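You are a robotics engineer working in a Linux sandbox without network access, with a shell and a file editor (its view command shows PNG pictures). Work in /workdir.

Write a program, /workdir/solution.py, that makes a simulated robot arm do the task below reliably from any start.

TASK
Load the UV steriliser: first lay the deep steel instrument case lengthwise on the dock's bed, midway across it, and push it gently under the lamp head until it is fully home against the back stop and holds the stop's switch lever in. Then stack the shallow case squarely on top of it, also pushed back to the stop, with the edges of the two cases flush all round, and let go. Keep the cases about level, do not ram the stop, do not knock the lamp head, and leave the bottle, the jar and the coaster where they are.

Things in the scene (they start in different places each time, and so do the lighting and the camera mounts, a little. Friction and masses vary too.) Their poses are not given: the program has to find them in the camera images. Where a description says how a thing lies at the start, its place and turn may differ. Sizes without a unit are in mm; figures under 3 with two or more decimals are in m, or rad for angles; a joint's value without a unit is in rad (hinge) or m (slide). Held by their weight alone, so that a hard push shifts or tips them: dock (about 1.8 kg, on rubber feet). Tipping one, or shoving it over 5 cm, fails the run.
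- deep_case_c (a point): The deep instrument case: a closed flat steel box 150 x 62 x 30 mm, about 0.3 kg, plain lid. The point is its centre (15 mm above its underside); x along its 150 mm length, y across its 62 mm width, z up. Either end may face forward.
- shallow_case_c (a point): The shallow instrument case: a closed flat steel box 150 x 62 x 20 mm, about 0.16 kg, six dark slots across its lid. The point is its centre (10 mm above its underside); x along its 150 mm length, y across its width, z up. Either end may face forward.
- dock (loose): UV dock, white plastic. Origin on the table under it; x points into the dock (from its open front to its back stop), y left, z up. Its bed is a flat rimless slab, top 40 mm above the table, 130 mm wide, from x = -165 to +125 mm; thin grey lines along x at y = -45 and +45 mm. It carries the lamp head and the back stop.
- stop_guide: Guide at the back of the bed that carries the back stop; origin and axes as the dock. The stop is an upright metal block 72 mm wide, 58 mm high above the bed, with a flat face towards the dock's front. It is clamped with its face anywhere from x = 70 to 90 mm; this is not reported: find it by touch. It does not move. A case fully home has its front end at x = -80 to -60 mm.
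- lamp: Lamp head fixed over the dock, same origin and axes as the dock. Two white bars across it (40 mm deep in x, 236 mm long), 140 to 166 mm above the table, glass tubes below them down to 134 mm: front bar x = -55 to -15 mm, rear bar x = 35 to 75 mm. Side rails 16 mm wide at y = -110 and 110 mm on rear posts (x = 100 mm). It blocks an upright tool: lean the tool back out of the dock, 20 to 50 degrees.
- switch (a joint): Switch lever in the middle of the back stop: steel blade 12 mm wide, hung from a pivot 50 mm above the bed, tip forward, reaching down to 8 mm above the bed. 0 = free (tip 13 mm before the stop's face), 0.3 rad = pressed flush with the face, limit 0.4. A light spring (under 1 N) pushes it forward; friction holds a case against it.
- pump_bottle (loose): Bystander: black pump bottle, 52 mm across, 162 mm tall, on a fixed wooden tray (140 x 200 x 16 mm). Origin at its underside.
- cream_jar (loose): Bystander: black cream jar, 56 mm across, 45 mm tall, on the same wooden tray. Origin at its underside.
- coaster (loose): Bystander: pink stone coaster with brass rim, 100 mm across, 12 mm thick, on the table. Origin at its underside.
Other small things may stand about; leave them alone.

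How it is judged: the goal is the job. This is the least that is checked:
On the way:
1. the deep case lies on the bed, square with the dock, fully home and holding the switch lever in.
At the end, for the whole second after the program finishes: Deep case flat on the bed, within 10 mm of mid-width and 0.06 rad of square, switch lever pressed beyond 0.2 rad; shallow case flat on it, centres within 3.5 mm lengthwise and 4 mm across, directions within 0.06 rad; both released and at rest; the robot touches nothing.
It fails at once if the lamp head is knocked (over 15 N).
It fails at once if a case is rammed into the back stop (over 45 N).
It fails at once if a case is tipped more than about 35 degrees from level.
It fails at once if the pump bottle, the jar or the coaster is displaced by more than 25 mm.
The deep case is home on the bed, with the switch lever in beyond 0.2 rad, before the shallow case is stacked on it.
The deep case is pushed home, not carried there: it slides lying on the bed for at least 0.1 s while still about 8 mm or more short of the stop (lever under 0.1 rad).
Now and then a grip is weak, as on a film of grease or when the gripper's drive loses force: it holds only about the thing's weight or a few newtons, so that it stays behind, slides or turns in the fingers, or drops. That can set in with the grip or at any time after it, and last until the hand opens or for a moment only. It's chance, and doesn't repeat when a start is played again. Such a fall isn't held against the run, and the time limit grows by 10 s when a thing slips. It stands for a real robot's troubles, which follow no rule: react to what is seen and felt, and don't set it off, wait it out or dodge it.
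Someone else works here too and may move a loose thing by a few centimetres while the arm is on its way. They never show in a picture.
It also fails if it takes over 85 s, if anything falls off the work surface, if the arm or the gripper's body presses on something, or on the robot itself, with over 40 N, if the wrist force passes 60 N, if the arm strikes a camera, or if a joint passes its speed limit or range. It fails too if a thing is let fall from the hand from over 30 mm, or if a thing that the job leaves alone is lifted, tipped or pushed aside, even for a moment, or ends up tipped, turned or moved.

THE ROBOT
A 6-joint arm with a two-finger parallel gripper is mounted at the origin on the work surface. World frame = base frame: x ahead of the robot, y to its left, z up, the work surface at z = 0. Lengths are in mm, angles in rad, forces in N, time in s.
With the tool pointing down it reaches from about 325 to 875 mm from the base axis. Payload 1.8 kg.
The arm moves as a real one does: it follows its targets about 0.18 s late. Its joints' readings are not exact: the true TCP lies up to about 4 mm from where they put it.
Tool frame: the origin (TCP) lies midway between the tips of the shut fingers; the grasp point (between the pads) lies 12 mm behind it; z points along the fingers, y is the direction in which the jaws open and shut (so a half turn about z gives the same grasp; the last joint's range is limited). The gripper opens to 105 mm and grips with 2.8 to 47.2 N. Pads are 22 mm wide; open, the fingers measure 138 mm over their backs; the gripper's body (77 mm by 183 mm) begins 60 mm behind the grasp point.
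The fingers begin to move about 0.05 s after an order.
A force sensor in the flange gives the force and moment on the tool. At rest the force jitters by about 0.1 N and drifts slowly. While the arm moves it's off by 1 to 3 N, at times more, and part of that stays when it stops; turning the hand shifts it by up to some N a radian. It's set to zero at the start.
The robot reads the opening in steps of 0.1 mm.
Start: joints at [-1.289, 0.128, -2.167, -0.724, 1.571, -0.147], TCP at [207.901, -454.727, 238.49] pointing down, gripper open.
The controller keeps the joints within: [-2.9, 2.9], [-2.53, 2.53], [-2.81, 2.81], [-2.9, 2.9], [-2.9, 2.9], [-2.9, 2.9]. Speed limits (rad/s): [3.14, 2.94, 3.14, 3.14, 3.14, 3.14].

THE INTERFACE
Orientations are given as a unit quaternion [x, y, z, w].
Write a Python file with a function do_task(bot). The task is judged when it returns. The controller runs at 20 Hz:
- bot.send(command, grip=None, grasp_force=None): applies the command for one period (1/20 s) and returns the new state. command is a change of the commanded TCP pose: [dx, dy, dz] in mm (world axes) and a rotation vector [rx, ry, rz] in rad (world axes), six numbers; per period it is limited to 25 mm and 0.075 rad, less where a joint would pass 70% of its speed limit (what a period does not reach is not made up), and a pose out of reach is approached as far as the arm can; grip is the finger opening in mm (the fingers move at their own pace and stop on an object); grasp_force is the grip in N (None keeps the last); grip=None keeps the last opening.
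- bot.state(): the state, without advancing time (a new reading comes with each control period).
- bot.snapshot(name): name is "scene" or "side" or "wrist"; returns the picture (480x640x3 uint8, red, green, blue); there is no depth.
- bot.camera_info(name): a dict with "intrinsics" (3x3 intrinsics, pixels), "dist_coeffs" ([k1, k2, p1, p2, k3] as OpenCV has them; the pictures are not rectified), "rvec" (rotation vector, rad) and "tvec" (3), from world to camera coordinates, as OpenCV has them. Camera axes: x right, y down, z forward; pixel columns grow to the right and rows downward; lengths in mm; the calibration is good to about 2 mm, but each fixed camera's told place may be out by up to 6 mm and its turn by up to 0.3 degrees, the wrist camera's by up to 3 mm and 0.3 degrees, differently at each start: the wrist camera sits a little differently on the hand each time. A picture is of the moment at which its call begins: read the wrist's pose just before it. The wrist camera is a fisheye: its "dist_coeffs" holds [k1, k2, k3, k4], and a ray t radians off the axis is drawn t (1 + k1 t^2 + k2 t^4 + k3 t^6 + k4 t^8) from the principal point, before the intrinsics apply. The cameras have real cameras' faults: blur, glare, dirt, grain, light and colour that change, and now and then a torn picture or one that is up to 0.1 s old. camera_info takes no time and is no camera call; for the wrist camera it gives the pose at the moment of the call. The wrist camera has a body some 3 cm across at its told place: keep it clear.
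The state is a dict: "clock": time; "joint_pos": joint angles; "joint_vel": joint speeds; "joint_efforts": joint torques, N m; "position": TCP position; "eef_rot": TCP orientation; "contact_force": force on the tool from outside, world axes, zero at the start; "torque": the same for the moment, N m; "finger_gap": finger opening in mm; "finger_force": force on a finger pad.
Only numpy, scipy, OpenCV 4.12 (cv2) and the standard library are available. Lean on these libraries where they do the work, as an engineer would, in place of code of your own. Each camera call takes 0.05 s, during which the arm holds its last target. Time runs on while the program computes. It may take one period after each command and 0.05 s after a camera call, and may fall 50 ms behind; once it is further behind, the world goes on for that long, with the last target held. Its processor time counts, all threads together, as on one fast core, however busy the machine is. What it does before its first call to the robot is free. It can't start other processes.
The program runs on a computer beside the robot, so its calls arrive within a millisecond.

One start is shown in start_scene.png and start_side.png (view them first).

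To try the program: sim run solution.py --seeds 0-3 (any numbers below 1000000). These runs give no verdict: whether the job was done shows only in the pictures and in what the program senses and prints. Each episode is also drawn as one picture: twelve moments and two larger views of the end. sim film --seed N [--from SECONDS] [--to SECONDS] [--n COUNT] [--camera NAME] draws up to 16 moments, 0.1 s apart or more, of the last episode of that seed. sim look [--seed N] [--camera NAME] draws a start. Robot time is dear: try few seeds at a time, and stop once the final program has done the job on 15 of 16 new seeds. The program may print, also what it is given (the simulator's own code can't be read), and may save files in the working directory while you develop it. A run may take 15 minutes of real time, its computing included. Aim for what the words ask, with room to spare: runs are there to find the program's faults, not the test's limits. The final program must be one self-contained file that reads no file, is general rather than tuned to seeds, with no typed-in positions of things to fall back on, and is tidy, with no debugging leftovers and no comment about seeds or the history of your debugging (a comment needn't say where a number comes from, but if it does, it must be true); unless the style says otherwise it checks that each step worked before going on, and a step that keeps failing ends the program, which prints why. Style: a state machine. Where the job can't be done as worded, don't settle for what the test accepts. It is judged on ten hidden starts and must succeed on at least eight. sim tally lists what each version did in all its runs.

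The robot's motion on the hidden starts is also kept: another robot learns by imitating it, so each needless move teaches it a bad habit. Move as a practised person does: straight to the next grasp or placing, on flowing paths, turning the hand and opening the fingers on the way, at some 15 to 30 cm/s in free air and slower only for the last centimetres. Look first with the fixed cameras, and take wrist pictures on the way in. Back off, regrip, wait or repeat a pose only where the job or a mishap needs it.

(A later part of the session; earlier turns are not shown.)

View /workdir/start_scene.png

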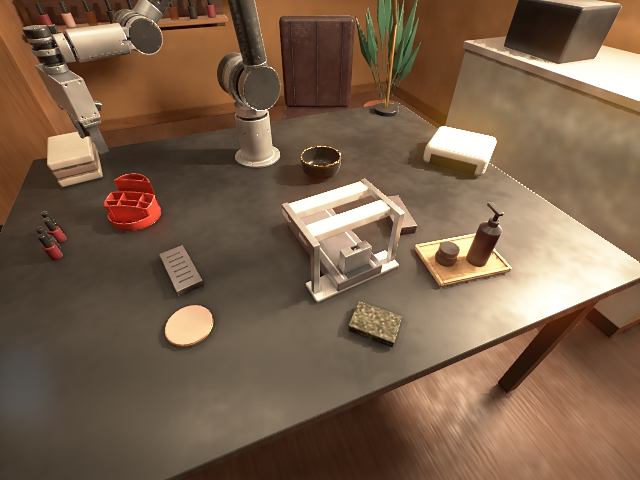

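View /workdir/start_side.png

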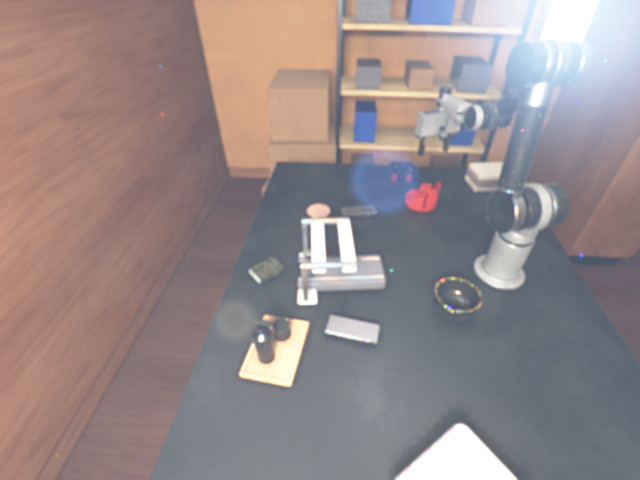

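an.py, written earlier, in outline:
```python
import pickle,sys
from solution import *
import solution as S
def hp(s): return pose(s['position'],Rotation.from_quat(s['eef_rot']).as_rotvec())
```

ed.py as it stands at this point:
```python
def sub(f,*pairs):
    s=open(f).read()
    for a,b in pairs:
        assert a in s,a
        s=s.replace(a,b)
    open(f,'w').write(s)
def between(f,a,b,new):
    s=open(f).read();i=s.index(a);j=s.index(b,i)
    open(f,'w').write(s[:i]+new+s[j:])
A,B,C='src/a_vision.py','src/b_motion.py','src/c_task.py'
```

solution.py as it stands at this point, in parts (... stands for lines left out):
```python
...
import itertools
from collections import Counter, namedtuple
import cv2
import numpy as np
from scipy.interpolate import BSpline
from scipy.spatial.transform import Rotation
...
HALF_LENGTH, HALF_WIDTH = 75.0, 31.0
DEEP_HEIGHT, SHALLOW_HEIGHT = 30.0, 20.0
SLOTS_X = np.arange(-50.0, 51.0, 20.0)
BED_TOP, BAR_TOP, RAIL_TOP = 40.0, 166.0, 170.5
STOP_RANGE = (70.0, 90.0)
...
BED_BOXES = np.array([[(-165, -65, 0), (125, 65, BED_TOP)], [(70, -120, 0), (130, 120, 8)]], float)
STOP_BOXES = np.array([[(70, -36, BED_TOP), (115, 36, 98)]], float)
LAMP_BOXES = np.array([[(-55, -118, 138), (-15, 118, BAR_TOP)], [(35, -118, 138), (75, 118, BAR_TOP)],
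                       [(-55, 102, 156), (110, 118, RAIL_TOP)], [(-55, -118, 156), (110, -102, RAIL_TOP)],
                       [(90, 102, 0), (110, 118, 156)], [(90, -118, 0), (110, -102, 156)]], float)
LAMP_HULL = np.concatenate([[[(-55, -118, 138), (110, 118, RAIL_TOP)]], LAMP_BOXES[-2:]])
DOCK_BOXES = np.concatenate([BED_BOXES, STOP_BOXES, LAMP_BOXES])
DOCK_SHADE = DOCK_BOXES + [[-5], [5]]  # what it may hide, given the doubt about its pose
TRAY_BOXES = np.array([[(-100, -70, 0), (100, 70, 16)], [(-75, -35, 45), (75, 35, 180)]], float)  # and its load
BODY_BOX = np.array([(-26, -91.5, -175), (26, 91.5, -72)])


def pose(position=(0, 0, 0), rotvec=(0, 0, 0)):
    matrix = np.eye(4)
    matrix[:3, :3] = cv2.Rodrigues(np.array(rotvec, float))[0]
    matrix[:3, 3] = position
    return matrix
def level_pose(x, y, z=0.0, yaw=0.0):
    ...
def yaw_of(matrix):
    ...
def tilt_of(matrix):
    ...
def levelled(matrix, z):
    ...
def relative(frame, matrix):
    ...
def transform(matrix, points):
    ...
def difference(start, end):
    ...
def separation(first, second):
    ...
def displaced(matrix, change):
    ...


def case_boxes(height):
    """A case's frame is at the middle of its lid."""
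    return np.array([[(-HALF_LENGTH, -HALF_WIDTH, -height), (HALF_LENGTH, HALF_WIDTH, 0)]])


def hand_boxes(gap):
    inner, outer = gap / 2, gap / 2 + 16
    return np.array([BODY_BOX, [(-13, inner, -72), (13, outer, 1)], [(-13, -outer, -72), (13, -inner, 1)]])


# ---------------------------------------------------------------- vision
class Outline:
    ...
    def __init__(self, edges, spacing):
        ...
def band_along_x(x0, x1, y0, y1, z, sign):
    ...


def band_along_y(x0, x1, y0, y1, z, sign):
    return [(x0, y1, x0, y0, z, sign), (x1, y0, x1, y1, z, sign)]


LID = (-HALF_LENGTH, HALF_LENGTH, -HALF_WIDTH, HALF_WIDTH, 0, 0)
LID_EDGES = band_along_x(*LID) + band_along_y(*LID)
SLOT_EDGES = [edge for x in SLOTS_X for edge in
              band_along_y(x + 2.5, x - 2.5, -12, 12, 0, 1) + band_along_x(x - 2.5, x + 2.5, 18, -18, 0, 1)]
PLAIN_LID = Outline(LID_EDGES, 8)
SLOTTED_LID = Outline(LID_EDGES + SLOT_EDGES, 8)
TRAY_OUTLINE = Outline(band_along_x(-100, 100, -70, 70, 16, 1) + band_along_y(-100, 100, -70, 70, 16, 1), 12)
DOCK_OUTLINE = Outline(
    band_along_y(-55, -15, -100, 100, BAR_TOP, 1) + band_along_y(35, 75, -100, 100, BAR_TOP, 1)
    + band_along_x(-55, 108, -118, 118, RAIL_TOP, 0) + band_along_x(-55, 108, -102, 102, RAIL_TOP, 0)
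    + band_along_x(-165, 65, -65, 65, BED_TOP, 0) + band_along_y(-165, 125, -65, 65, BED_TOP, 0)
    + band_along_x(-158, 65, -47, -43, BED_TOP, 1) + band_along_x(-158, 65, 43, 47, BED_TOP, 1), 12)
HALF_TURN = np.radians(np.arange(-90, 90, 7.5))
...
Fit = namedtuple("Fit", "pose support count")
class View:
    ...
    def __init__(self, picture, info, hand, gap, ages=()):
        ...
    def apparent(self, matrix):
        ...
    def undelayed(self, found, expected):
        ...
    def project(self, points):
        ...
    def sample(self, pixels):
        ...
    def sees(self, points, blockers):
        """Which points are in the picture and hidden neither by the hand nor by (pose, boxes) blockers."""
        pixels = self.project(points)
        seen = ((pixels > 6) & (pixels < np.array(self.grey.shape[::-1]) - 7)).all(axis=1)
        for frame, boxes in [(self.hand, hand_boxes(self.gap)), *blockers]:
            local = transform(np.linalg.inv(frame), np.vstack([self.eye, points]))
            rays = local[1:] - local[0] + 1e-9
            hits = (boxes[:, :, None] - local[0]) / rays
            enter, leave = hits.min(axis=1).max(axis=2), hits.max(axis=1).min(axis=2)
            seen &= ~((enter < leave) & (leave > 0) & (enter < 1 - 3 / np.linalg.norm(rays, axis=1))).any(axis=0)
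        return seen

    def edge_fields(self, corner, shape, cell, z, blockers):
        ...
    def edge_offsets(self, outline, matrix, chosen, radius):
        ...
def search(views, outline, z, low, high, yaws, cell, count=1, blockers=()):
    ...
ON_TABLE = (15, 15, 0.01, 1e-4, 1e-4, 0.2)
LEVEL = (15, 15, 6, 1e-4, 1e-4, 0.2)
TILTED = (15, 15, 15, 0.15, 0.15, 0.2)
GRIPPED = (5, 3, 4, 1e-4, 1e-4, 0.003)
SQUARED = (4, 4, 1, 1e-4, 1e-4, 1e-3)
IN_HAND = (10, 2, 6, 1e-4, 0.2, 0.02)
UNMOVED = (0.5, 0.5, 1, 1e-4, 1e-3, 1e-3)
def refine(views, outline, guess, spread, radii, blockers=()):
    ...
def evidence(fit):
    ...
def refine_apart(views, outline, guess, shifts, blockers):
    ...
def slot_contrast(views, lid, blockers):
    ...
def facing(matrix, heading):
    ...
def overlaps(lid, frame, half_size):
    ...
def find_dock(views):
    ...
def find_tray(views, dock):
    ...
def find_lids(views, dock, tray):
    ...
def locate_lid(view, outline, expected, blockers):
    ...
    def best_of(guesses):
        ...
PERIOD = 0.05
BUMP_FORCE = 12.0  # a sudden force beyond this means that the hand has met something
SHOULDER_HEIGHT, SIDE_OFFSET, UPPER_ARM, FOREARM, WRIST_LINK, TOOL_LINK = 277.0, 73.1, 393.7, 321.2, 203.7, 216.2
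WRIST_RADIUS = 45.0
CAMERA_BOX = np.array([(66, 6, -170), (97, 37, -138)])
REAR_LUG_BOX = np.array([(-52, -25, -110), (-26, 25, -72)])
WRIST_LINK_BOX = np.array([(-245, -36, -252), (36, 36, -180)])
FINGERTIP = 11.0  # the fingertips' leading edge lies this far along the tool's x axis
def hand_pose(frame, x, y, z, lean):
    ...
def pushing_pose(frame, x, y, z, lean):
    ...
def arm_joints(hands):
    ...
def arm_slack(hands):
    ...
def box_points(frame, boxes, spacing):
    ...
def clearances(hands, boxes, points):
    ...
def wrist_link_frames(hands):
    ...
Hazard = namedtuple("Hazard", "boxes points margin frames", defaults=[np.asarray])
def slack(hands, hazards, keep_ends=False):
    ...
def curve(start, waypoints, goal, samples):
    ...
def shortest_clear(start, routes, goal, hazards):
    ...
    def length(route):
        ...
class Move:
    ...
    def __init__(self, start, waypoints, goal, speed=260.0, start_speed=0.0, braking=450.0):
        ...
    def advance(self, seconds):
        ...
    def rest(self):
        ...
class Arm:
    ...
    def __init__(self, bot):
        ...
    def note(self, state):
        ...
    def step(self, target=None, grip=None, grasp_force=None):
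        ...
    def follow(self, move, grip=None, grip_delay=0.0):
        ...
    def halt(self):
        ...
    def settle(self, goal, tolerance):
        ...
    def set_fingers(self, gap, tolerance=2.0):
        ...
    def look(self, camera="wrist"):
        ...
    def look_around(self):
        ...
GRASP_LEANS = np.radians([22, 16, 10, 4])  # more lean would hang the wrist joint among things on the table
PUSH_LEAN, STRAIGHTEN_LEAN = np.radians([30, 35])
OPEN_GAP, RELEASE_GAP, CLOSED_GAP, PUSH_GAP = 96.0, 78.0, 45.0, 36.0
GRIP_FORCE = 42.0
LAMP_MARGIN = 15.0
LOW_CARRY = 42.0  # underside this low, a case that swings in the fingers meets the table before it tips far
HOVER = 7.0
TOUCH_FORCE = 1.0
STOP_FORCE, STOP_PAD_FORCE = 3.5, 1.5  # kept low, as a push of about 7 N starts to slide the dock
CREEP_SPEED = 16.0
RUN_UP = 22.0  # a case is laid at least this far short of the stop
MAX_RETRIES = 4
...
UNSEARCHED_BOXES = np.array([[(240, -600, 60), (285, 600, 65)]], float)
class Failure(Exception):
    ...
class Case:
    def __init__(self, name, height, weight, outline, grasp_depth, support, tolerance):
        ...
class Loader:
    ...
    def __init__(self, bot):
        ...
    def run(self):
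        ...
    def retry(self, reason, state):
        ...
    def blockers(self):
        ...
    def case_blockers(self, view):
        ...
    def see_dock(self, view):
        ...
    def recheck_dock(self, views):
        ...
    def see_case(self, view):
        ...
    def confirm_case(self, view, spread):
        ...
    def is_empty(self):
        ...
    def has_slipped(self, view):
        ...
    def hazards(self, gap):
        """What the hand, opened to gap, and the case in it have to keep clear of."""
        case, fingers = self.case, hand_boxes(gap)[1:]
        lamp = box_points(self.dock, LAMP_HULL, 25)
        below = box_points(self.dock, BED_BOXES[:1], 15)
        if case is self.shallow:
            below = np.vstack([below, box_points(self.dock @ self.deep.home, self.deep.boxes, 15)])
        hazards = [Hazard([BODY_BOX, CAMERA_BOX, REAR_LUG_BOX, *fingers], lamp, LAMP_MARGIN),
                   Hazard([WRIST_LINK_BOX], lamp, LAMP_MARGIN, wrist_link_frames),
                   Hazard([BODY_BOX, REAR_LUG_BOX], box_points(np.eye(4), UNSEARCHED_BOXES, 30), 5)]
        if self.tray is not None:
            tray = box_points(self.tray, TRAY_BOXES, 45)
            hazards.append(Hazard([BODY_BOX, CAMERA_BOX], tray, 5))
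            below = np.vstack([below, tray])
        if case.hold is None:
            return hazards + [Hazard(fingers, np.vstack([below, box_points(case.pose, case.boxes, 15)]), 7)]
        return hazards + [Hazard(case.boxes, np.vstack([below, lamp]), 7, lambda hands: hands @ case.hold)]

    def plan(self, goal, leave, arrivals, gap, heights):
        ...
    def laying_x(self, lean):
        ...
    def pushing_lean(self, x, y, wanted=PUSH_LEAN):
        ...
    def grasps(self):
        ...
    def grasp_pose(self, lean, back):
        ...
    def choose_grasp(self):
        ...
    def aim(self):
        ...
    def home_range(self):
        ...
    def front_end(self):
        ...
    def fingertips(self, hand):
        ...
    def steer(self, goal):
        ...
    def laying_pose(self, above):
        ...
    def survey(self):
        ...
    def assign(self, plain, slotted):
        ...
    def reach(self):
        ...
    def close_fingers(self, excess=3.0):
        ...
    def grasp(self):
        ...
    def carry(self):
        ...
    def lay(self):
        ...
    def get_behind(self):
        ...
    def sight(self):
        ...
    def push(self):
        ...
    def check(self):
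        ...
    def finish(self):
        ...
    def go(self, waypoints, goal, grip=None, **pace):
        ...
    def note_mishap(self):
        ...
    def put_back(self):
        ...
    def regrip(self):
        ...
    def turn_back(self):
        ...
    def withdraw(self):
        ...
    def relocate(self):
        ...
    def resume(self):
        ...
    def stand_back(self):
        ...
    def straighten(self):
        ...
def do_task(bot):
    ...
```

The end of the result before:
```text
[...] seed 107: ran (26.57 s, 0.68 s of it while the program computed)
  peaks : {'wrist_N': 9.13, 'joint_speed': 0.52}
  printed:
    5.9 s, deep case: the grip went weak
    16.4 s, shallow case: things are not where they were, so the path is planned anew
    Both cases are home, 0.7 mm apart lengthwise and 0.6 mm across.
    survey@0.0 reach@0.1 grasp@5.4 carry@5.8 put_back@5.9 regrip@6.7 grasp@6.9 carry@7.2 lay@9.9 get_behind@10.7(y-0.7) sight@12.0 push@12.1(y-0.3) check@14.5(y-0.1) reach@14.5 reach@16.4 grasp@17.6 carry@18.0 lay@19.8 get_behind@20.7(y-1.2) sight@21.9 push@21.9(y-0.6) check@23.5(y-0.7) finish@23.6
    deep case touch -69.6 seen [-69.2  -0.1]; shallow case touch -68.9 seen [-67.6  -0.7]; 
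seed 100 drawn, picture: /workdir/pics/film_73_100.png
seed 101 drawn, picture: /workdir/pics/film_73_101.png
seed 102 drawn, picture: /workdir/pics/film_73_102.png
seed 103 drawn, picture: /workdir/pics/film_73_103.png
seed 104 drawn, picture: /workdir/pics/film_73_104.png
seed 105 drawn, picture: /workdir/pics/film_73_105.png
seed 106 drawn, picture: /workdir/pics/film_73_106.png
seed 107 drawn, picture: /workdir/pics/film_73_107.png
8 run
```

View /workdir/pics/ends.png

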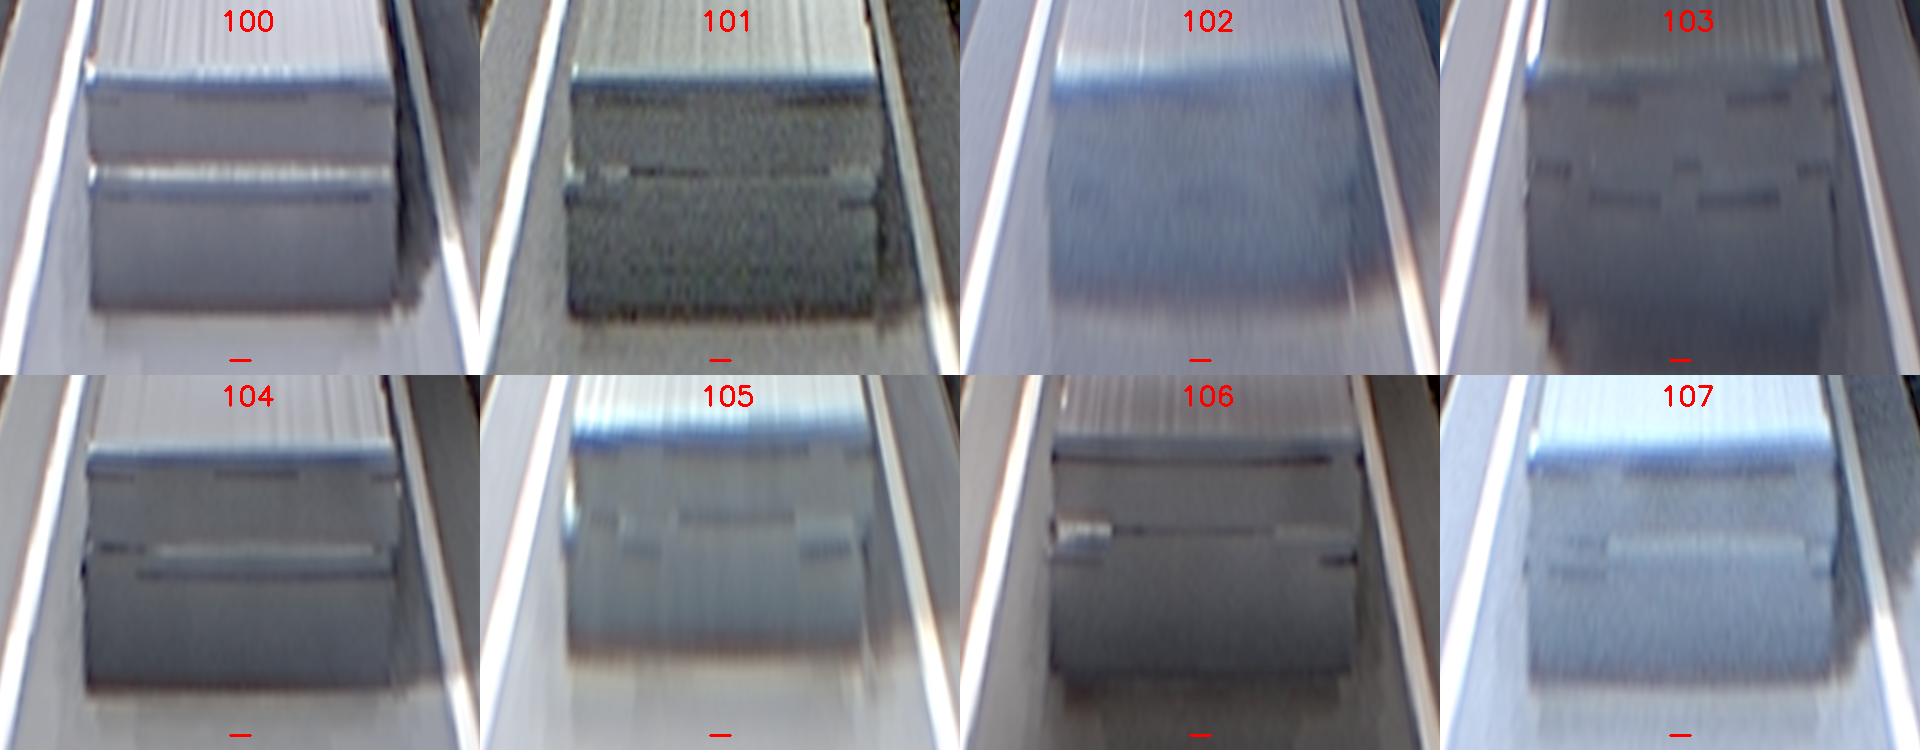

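```bash
cd /workdir; python3 an.py p 107 14.6 17.5 | cut -c1-150; python3 -c "
from an import *
print([(e[0],e[4][:3,3]) for e in load(107)['ev'] if e[0]=='check'][0])"; python3 an.py s 107 15.9 17.5 3 | cut -c1-70; sed -n '/    def reach(self)/,/    def check(self)/p' src/c_task.py
```

```text
15.32 reach  | DOCK_ [574.7 -93.2   1.8] yaw5.7 tilt0 s0.54 n181 | SLOTT [ 445.2 -364.8   21.5] yaw-28.1 tilt0 s0.75 n69
15.83 reach  | SLOTT [ 422.5 -363.3   27.8] yaw-29.0 tilt0 s0.81 n62
16.35 reach  | SLOTT [ 441.6 -367.1   19.9] yaw-27.8 tilt0 s1.00 n89
17.18 reach  | SLOTT [ 441.7 -367.4   20.2] yaw-27.5 tilt0 s0.96 n78
('check', array([ 452.3, -358.9,   20.0]))
16.00 reach  [-159.8 -218.3   88.4] l19 c [-8.2 -9.7 -3.2] lag [-10.5 
16.15 reach  [-168.0 -235.4   87.4] l19 c [-2.7 -0.5 -5.5] lag [-15.1 
16.30 reach  [-180.9 -246.4   71.3] l18 c [-1.1  0.1 -7.6] lag [ -6.5 
16.57 reach  [-189.3 -246.4   37.7] l18 c [-0.0 -0.1 -1.7] lag [ 0.9 -
16.73 reach  [-188.3 -247.8   36.0] l18 c [ 1.3 -0.5  3.9] lag [ 2.8 -
16.88 reach  [-187.6 -248.9   37.7] l18 c [ 2.0 -0.7  3.4] lag [ 7.7 -
17.02 reach  [-183.1 -253.1   49.8] l18 c [ 1.9 -0.6 -2.4] lag [9.9 1.
17.18 reach  [-174.4 -255.9   55.5] l19 c [-0.0 -0.0 -6.4] lag [  2.4 
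17.38 reach  [-172.3 -254.0   34.3] l18 c [ 0.0 -0.0 -3.4] lag [  0.2 
    def reach(self):
        """Bring the open fingers round the case, following it in wrist pictures."""
        arm, case = self.arm, self.case
        lean, back, gap = self.choose_grasp()
        goal, here, speed = self.grasp_pose(lean, back), arm.target[:3, 3], np.linalg.norm(arm.velocity)
        in_dock = here[2] < RAIL_TOP and separation(arm.target, goal) > 100 and speed < 20
        if in_dock:
            leave = here - arm.target[:3, 2] * 45
        else:
            leave = here + (arm.velocity * 0.08 if speed > 40 else (goal[:3, 3] - here) * (0.15, 0.15, 0))
        drop = np.clip(leave[2] - goal[2, 3], 45, 100)
        slant = -goal[:3, 2] * (1, 1, 0)
        arrivals = [goal[:3, 3] + drop * (slant * share + (0, 0, 1)) for share in (0, 1, -1)]
        middle = max(goal[2, 3] + drop, (leave[2] + goal[2, 3] + drop) / 2)
        route = self.plan(goal, leave, arrivals, gap, (middle, middle + 60))
        move = Move(arm.target, route, goal, start_speed=speed, braking=300)
        pictures = [mark for mark in (190, 95, 30) if mark < move.length]
        planned_dock = self.dock
        for _ in arm.follow(move, gap, grip_delay=0.45 if in_dock else 0.0):
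            if arm.jolt > BUMP_FORCE:
                return self.retry("the hand met something on its way", self.withdraw)
            if pictures and move.remaining < pictures[0]:
                del pictures[0]
                view = arm.look()
                seen = self.see_case(view)
                if seen and case is self.deep and slot_contrast([view], case.pose, self.blockers()) > 0.03:
                    self.assign(self.shallow.pose, self.deep.pose)
                    return self.retry("this lid has slots, so it is the other case", self.reach)
                if not seen and move.remaining > 12:
                    pictures = sorted(pictures + [move.remaining * 0.7], reverse=True)[:3]
                self.see_dock(view)
                last_goal, move.goal = move.goal, self.grasp_pose(lean, back)
                too_late = separation(last_goal, move.goal) > 11 and move.remaining < 60
                changed = max(separation(goal, move.goal), separation(planned_dock, self.dock)) > 6
                if too_late or changed and slack(move.rest(), self.hazards(gap)) < -6:
                    return self.retry("things are not where they were, so the path is planned anew", self.reach)
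        if arm.clock - case.seen_at > 1.5:
            return self.retry("the wrist camera did not see it", self.withdraw)
        if not arm.settle(move.goal, 4):
            return self.retry("the hand did not get to it", self.withdraw)
        return self.grasp

    def close_fingers(self, excess=3.0):
        """Wait for the closing fingers to stop; tells whether they stopped on a case's width."""
        for _ in range(25):
            before = self.arm.gap
            self.arm.step(grip=CLOSED_GAP, grasp_force=GRIP_FORCE)
            if self.arm.gap < RELEASE_GAP - 4 and abs(before - self.arm.gap) < 0.3:
                break
        return -3 < self.arm.gap - 2 * HALF_WIDTH < excess

    def grasp(self):
        """Close the fingers, and see how the case sits between them."""
        arm, case = self.arm, self.case
        arm.step(grip=CLOSED_GAP, grasp_force=GRIP_FORCE)
        self.recheck_dock(arm.look_around())
        if not self.close_fingers():
            return self.retry("the fingers did not close on its width", self.withdraw)
        view = arm.look()
        between = levelled(view.hand, case.pose[2, 3])
        centred = between @ level_pose(relative(between, case.pose)[0, 3], 0)
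        fit = refine([view], case.outline, centred, GRIPPED, (7, 4, 2), self.blockers())
        found = levelled(fit.pose, centred[2, 3])
        case.pose = found if fit.support > 0.6 and separation(found, centred) < 7 else centred
        case.hold, self.camera_offset = relative(view.hand, case.pose), relative(between, case.pose)[1, 3]
        return self.carry

    def carry(self):
        """Take the case round the lamp to just above its place, watching the grip and the dock."""
        arm, case = self.arm, self.case
        here, goal = arm.target[:3, 3], self.laying_pose(HOVER)
        arrive = self.laying_pose(HOVER + 5)[:3, 3]
        low = here[2] + max(LOW_CARRY - (case.pose[2, 3] - case.height), HOVER + 5)
        route = self.plan(goal, np.r_[here[:2], low], [arrive], arm.gap, (low, arrive[2] + 10))
        move = Move(arm.target, route, goal, speed=240)
        self.way_back, next_picture = [arm.target], 0.45
        for _ in arm.follow(move):
            if overlaps(arm.target @ case.hold, self.dock, (190, 115)):
                self.way_back.append(arm.target)
            else:
                self.way_back, case.pose = [arm.target], levelled(arm.hand @ case.hold, case.height)
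            if self.is_empty():
                return self.retry("it slipped out of the fingers", self.turn_back)
            if arm.jolt > BUMP_FORCE:
                return self.lay if move.remaining < 12 else self.retry("it met something", self.put_back)
            # Once the case is about to be over its support, going on is the quickest way to safety.
            committed = overlaps(arm.hand @ case.hold, self.dock, (175, 75) if case is self.deep else (90, 43))
            if arm.pinch < GRIP_FORCE / 2 and not committed:
                return self.retry("the grip went weak", self.put_back)
            if move.time > next_picture and move.remaining > 25:
                next_picture = move.time + 0.35
                view = arm.look()
                if not committed and self.has_slipped(view):
                    return self.retry("it shifted in the fingers", self.put_back)
                self.see_dock(view)
                move.goal = self.laying_pose(HOVER)
        return self.lay

    def lay(self):
        """Lower the case, in line with the dock, until it is felt to rest."""
        arm, case = self.arm, self.case
        above, loads = HOVER, [min(arm.force[2], arm.steady_force[2])]
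        while above > -12:
            error = self.steer(self.laying_pose(above))
            if self.is_empty():
                return self.retry("it slipped out of the fingers", self.turn_back)
            height = (arm.hand - self.laying_pose(0))[2, 3]
            relief = arm.force[2] - np.median(loads[:6]) - case.weight
            self.laid_well = height < 4 and relief > TOUCH_FORCE
            # It rests early if it has sunk in the fingers, and late if it gives way in them.
            if self.laid_well or relief > 5 * TOUCH_FORCE or height < -4:
                return self.get_behind
            if arm.jolt > BUMP_FORCE:
                break
            loads.append(arm.force[2])
            if len(loads) == 3 and not self.dock_is_sure:
                self.see_dock(arm.look())
            above -= 0.9 if abs(error) < 1.2 or above > 3 else 0.3
        return self.retry("it did not come to rest in the dock", self.put_back)

    def get_behind(self):
        """Let go, draw the fingers back past the case's end, and narrow them to push it."""
        arm, case = self.arm, self.case
        case.pose, case.hold = levelled(arm.hand @ case.hold, case.support + case.height), None
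        arm.step(pose((0, 0, (arm.hand - arm.target)[2, 3])) @ arm.target, RELEASE_GAP)
        if not arm.set_fingers(RELEASE_GAP, 11):
            raise Failure(f"{case.name}: the fingers do not open")
        x, y, _ = self.front_end()[:3, 3] - (9, 0, 0)
        goal = pushing_pose(self.dock, x, y, case.push_height, self.pushing_lean(x, y))
        for _ in arm.follow(Move(arm.target, [], goal, speed=200, braking=700)):
            if arm.jolt > BUMP_FORCE and separation(arm.hand, goal) < 40:
                return self.retry("the hand met something on its way", self.withdraw)
        for _ in range(12):
            if self.fingertips(arm.hand)[0] < x + 7:
                break
            arm.step(goal)
        if not arm.set_fingers(PUSH_GAP, 20):
            return self.retry("the fingers caught on it", self.withdraw)
        return self.sight

    def sight(self):
        """From behind the case, see whether it lies in line."""
        case, view = self.case, self.arm.look()
        self.see_dock(view)
        self.dock_is_sure = True
        if self.laid_well:
            self.confirm_case(view, LEVEL)
        elif not (self.see_case(view) or self.see_case(self.arm.look())):
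            return self.retry("it is not where it was laid", self.withdraw)
        placed = relative(self.dock, case.pose)
        if abs(placed[1, 3] - self.aim()) > case.tolerance + 1 or abs(yaw_of(placed)) > 0.045:
            return self.retry("it lies out of line", self.straighten)
        return self.push

    def push(self):
        """Slide the case along the dock until the stop is felt; the fingertips' friction keeps it in line."""
        arm, case = self.arm, self.case
        start = self.fingertips(arm.target)
        x, y, z = start
        end_x, case_y, _ = self.front_end()[:3, 3]  # the stop squares the case about this end
        correction = np.clip(0.5 * (self.aim() - case_y), -2, 2)
        first, last = self.home_range()
        creep_from, speed, touch_y, resisted = first - 5, 0.0, None, 0
        leans = np.arcsin(relative(self.dock, arm.target)[0, 2]), self.pushing_lean(creep_from, y)
        loads = [-self.dock[:3, 0] @ arm.force]
        while x < last + 10:
            speed = min(speed + 300 * PERIOD, 80, np.sqrt(CREEP_SPEED ** 2 + 2 * 200 * max(creep_from - x, 0)))
            x += speed * PERIOD
            lean = min(np.interp(x, (min(start[0], creep_from - 1), creep_from), leans), self.pushing_lean(x, y))
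            self.steer(pushing_pose(self.dock, x, y, z, lean))
            load, (front, hand_y, _) = -self.dock[:3, 0] @ arm.force, self.fingertips(arm.hand)
            if touch_y is None and front > end_x:
                touch_y = hand_y
            if touch_y is not None:
                y += np.clip(touch_y + correction - y, -0.25, 0.25)
            rise = load - np.median(loads[-12:])
            resisted = resisted + 1 if rise > STOP_FORCE and arm.pinch > STOP_PAD_FORCE else 0
            if resisted > (0 if front > first - 7 else 2) or rise > BUMP_FORCE:
                break
            loads.append(load)
        else:
            return self.retry("the stop was not felt", self.withdraw)
        arm.step(pushing_pose(self.dock, front - 5, hand_y, z, lean))
        case_y += 0.0 if touch_y is None else hand_y - touch_y
        case.pose = self.dock @ level_pose(front + HALF_LENGTH, case_y, case.pose[2, 3])
        if front < first - (7 if case is self.deep else 3.5):
            return self.retry("it stuck short of the stop", self.withdraw)
        case.front = front
        return self.check

    def check(self):
```

```bash
cd /workdir; cat > rp.py <<'E'
from an import *
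import glob,time
def lid2(view, outline, expected, blockers):
    def fit_from(guess):
        return refine([view], outline, guess, LEVEL, (7, 4, 2), blockers)
    in_place = max(map(fit_from, view.apparent(expected)), key=evidence)
    if in_place.support > 0.95:
        return in_place
    centre, yaws = expected[:2, 3], yaw_of(expected) + np.arange(-0.4, 0.41, 0.08)
    guesses = search([view], outline, expected[2, 3], centre - 55, centre + 55, yaws, 2.7, 2, blockers)
    best = max([in_place, *map(fit_from, guesses)], key=evidence)
    start = levelled(best.pose, expected[2, 3])
    fits = [in_place, best] + [fit_from(origin @ level_pose(shift, 0)) for origin in (start,) for shift in (0, -20, 20, -40, 40)]
    return max(fits, key=lambda fit: fit.support - 0.08 * (separation(fit.pose, expected) > 14) - (fit.count < 0.7 * best.count))
rng=np.random.default_rng(0);res={}
for fn in sorted(glob.glob('data/r*.pkl')):
    L=pickle.load(open(fn,'rb'));P=L['pics'];D=L['ev'][-1][2]
    for i,p in enumerate(P):
        if p['st']!='reach' or p['cam']!='wrist': continue
        g=[q for q in P[i:] if q['st']=='grasp' and q['cam']=='wrist']
        if not g: continue
        nm=g[0]['fits'][0][0];O=getattr(S,nm);T=levelled(g[0]['fits'][0][2][0],30 if 'PLAIN' in nm else 20)
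        t=p['state']['clock'];H=hp(p['state']);ages=[(t-r['clock'],hp(r)@np.linalg.inv(H)) for *_,r in L['steps'] if -.001<t-r['clock']<.11] or [(0,np.eye(4))]
        v=View(p['im'],p['info'],H,p['state']['finger_gap'],ages)
        for mag in(3,9,25):
            a=rng.uniform(0,6.3);E=T@level_pose(mag*np.cos(a),mag*np.sin(a))
            for f in(locate_lid,lid2):
                t0=time.process_time();F=f(v,O,E,[(D,DOCK_BOXES)]);e=separation(levelled(v.undelayed(F.pose,E),T[2,3]),T)
                res.setdefault((f.__name__,mag),[]).append((e,F.support,time.process_time()-t0))
                if e>12 and f is lid2: print(fn,round(t,1),nm,mag,'err %.0f s%.2f n%d'%(e,*F[1:]),relative(T,F.pose)[:3,3])
for k,r in res.items():
    r=np.array(r);ok=r[:,1]>=.6;print(k,len(r),'unseen',(~ok).sum(),'wrong',(r[ok,0]>12).sum(),'cpu max %.3f'%r[:,2].max())
E
OMP_NUM_THREADS=1 python3 rp.py
```

```text
data/r1.pkl 11.2 SLOTTED_LID 25 err 39 s0.92 n52 [38.8 -3.1  6.4]
data/r10.pkl 13.1 SLOTTED_LID 25 err 20 s0.85 n48 [-19.4   1.5   6.4]
data/r100.pkl 11.9 SLOTTED_LID 25 err 26 s0.89 n70 [-0.1 -3.2  5.2]
data/r100.pkl 12.4 SLOTTED_LID 9 err 12 s0.79 n82 [ 0.2 -1.2  1.0]
data/r100.pkl 12.4 SLOTTED_LID 25 err 24 s0.81 n81 [ 0.2 -1.2  1.0]
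data/r103.pkl 12.3 SLOTTED_LID 9 err 12 s0.61 n71 [ 0.2 12.0 -1.8]
data/r104.pkl 14.2 SLOTTED_LID 25 err 20 s0.78 n49 [-19.6   2.5  10.8]
data/r105.pkl 14.0 SLOTTED_LID 25 err 21 s0.75 n56 [-20.5   5.1   9.8]
data/r106.pkl 2.1 PLAIN_LID 25 err 13 s0.69 n54 [13.2 -2.5 13.2]
data/r106.pkl 3.0 PLAIN_LID 25 err 16 s0.93 n28 [-15.9   1.3   1.1]
data/r107.pkl 15.8 SLOTTED_LID 25 err 19 s0.82 n62 [-18.9  -3.8   7.9]
data/r11.pkl 10.8 SLOTTED_LID 25 err 40 s0.88 n59 [-39.9   4.0   1.3]
data/r2.pkl 1.9 PLAIN_LID 3 err 20 s0.96 n54 [-19.0   6.2   4.4]
data/r2.pkl 1.9 PLAIN_LID 9 err 20 s0.98 n54 [-19.0   6.2   4.4]
data/r2.pkl 1.9 PLAIN_LID 25 err 20 s0.98 n54 [-19.0   6.2   4.5]
data/r2.pkl 12.2 SLOTTED_LID 25 err 21 s0.73 n44 [-21.1  -3.7   9.7]
data/r20.pkl 14.1 SLOTTED_LID 25 err 23 s0.78 n67 [-0.6 -1.0  3.2]
data/r3.pkl 3.6 PLAIN_LID 25 err 16 s0.87 n38 [16.3 -1.8  6.8]
data/r3.pkl 3.9 PLAIN_LID 25 err 20 s0.81 n31 [-0.3 19.8 -1.4]
data/r3.pkl 12.0 SLOTTED_LID 25 err 24 s0.78 n86 [20.1  4.3  6.0]
data/r3.pkl 12.3 SLOTTED_LID 9 err 13 s0.85 n67 [ 0.6 -0.9  3.6]
data/r32.pkl 7.8 PLAIN_LID 9 err 13 s0.97 n40 [13.4  0.7 -0.1]
data/r32.pkl 17.8 SLOTTED_LID 25 err 22 s0.84 n77 [-20.5  -7.3  -4.0]
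data/r32.pkl 18.2 SLOTTED_LID 9 err 14 s0.92 n71 [ 0.4 -3.1  3.1]
data/r6.pkl 12.7 SLOTTED_LID 25 err 23 s0.76 n72 [-0.5 -0.1  1.3]
data/r8.pkl 3.3 PLAIN_LID 3 err 14 s1.00 n10 [ -5.1 -12.6  -1.0]
data/r8.pkl 3.3 PLAIN_LID 9 err 15 s1.00 n13 [ -4.9 -13.7  -1.0]
data/r8.pkl 3.3 PLAIN_LID 25 err 19 s0.94 n18 [ -4.9 -18.1   2.6]
data/r9.pkl 1.4 PLAIN_LID 3 err 22 s0.98 n54 [ 5.5 21.1  4.4]
data/r9.pkl 1.4 PLAIN_LID 9 err 22 s1.00 n52 [ 6.3 20.7  5.7]
data/r9.pkl 1.4 PLAIN_LID 25 err 22 s1.00 n52 [ 6.3 20.7  5.7]
('locate_lid', 3) 157 unseen 4 wrong 6 cpu max 0.060
('lid2', 3) 157 unseen 3 wrong 3 cpu max 0.060
('locate_lid', 9) 157 unseen 3 wrong 12 cpu max 0.059
('lid2', 9) 157 unseen 3 wrong 8 cpu max 0.060
('locate_lid', 25) 157 unseen 6 wrong 16 cpu max 0.060
('lid2', 25) 157 unseen 6 wrong 20 cpu max 0.059
```

```bash
cd /workdir; python3 - <<'E'
from ed import *
sub(A,("LID_EDGES = band_along_x(*LID) + band_along_y(*LID)\n","LID_SIDES, LID_ENDS = band_along_x(*LID), band_along_y(*LID)\n"),
("Outline(LID_EDGES, 8)","Outline(LID_SIDES + LID_ENDS, 8)"),
("Outline(LID_EDGES + SLOT_EDGES, 8)","Outline(LID_SIDES + 3 * LID_ENDS + SLOT_EDGES, 8)  # only the ends tell one slot from the next"),
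("[(self.hand, hand_boxes(self.gap)), *blockers]","[(self.hand, np.array([HOUSING_BOX, *finger_boxes(self.gap)])), *blockers]"),
("def hand_boxes(gap)","def finger_boxes(gap)"),
("np.array([BODY_BOX, [(-13, inner, -72), (13, outer, 1)], [(-13, -outer, -72), (13, -inner, 1)]])","np.array([[(-13, inner, -88), (13, outer, 1)], [(-13, -outer, -88), (13, -inner, 1)]])"),
("(26, 91.5, -72)])","(26, 91.5, -72)])\nHOUSING_BOX = np.array([(-25, -91.5, -175), (25, 91.5, -88)])  # the part of the gripper's body that blocks the view"))
sub(C,("hand_boxes(gap)[1:]","finger_boxes(gap)"))
sub('rp.py',("    return max(fits, key=lambda fit: fit.support - 0.08 * (separation(fit.pose, expected) > 14) - (fit.count < 0.7 * best.count))",
"""    def merit(fit):
        found = view.undelayed(fit.pose, expected)
        return evidence(fit) - 0.4 * (separation(found, expected) > 14) - 0.1 * max(abs(found[2, 3] - expected[2, 3]) - 4, 0)
    return max(fits, key=merit)"""),("if e>12 and f is lid2","if e>12 and f is lid2 and F.support>.6"))
E
cat src/a_vision.py src/b_motion.py src/c_task.py > solution.py; OMP_NUM_THREADS=1 python3 rp.py
```

```text
data/r0.pkl 12.9 SLOTTED_LID 9 err 12 s0.61 n76 [  0.1 -32.0   3.4]
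data/r10.pkl 4.2 PLAIN_LID 25 err 13 s0.98 n44 [13.0 -1.4 -1.1]
data/r10.pkl 12.6 SLOTTED_LID 25 err 23 s0.80 n134 [22.3 -7.2 -7.2]
data/r100.pkl 2.7 PLAIN_LID 25 err 13 s0.98 n46 [13.1  0.6  0.6]
data/r100.pkl 11.9 SLOTTED_LID 25 err 21 s0.80 n89 [0.1 1.8 0.6]
data/r100.pkl 12.4 SLOTTED_LID 9 err 12 s0.87 n124 [ 0.1 -1.3  1.1]
data/r100.pkl 12.4 SLOTTED_LID 25 err 24 s0.86 n124 [-0.0 -1.2  0.9]
data/r106.pkl 3.0 PLAIN_LID 9 err 17 s1.00 n42 [ 11.4  12.7 -42.1]
data/r2.pkl 1.9 PLAIN_LID 3 err 20 s0.96 n54 [-19.0   6.2   4.4]
data/r2.pkl 1.9 PLAIN_LID 9 err 20 s0.98 n54 [-19.0   6.2   4.4]
data/r2.pkl 1.9 PLAIN_LID 25 err 20 s0.98 n54 [-19.0   6.2   4.5]
data/r20.pkl 14.1 SLOTTED_LID 25 err 23 s0.84 n92 [-0.3 -0.3  0.5]
data/r3.pkl 3.6 PLAIN_LID 25 err 16 s0.87 n38 [16.3 -1.8  6.8]
data/r3.pkl 12.3 SLOTTED_LID 9 err 13 s0.88 n93 [ 0.6 -1.2  2.9]
data/r32.pkl 18.2 SLOTTED_LID 9 err 14 s0.91 n93 [ 0.4 -3.0  3.1]
data/r4.pkl 4.6 PLAIN_LID 25 err 13 s0.98 n46 [13.3  0.9 -0.7]
data/r4.pkl 13.4 SLOTTED_LID 25 err 26 s0.72 n134 [21.8 -4.7 -5.5]
data/r4.pkl 13.8 SLOTTED_LID 25 err 22 s0.78 n107 [21.5 -3.0 -5.6]
data/r6.pkl 12.7 SLOTTED_LID 25 err 23 s0.73 n101 [-0.9 -0.5  2.8]
data/r8.pkl 3.3 PLAIN_LID 3 err 17 s0.94 n17 [ -4.9 -15.9   0.4]
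data/r8.pkl 3.3 PLAIN_LID 9 err 18 s0.94 n18 [ -4.9 -17.3   1.9]
data/r8.pkl 3.3 PLAIN_LID 25 err 19 s0.95 n22 [ -4.9 -17.8   2.3]
data/r8.pkl 13.9 SLOTTED_LID 9 err 12 s0.82 n120 [0.1 0.6 4.4]
data/r9.pkl 1.4 PLAIN_LID 3 err 22 s0.98 n54 [ 5.5 21.1  4.4]
data/r9.pkl 1.4 PLAIN_LID 9 err 22 s1.00 n53 [ 6.3 20.7  5.7]
data/r9.pkl 1.4 PLAIN_LID 25 err 22 s1.00 n53 [ 6.3 20.7  5.7]
('locate_lid', 3) 157 unseen 4 wrong 4 cpu max 0.064
('lid2', 3) 157 unseen 4 wrong 3 cpu max 0.064
('locate_lid', 9) 157 unseen 3 wrong 13 cpu max 0.064
('lid2', 9) 157 unseen 3 wrong 9 cpu max 0.066
('locate_lid', 25) 157 unseen 5 wrong 15 cpu max 0.063
('lid2', 25) 157 unseen 5 wrong 14 cpu max 0.068
```

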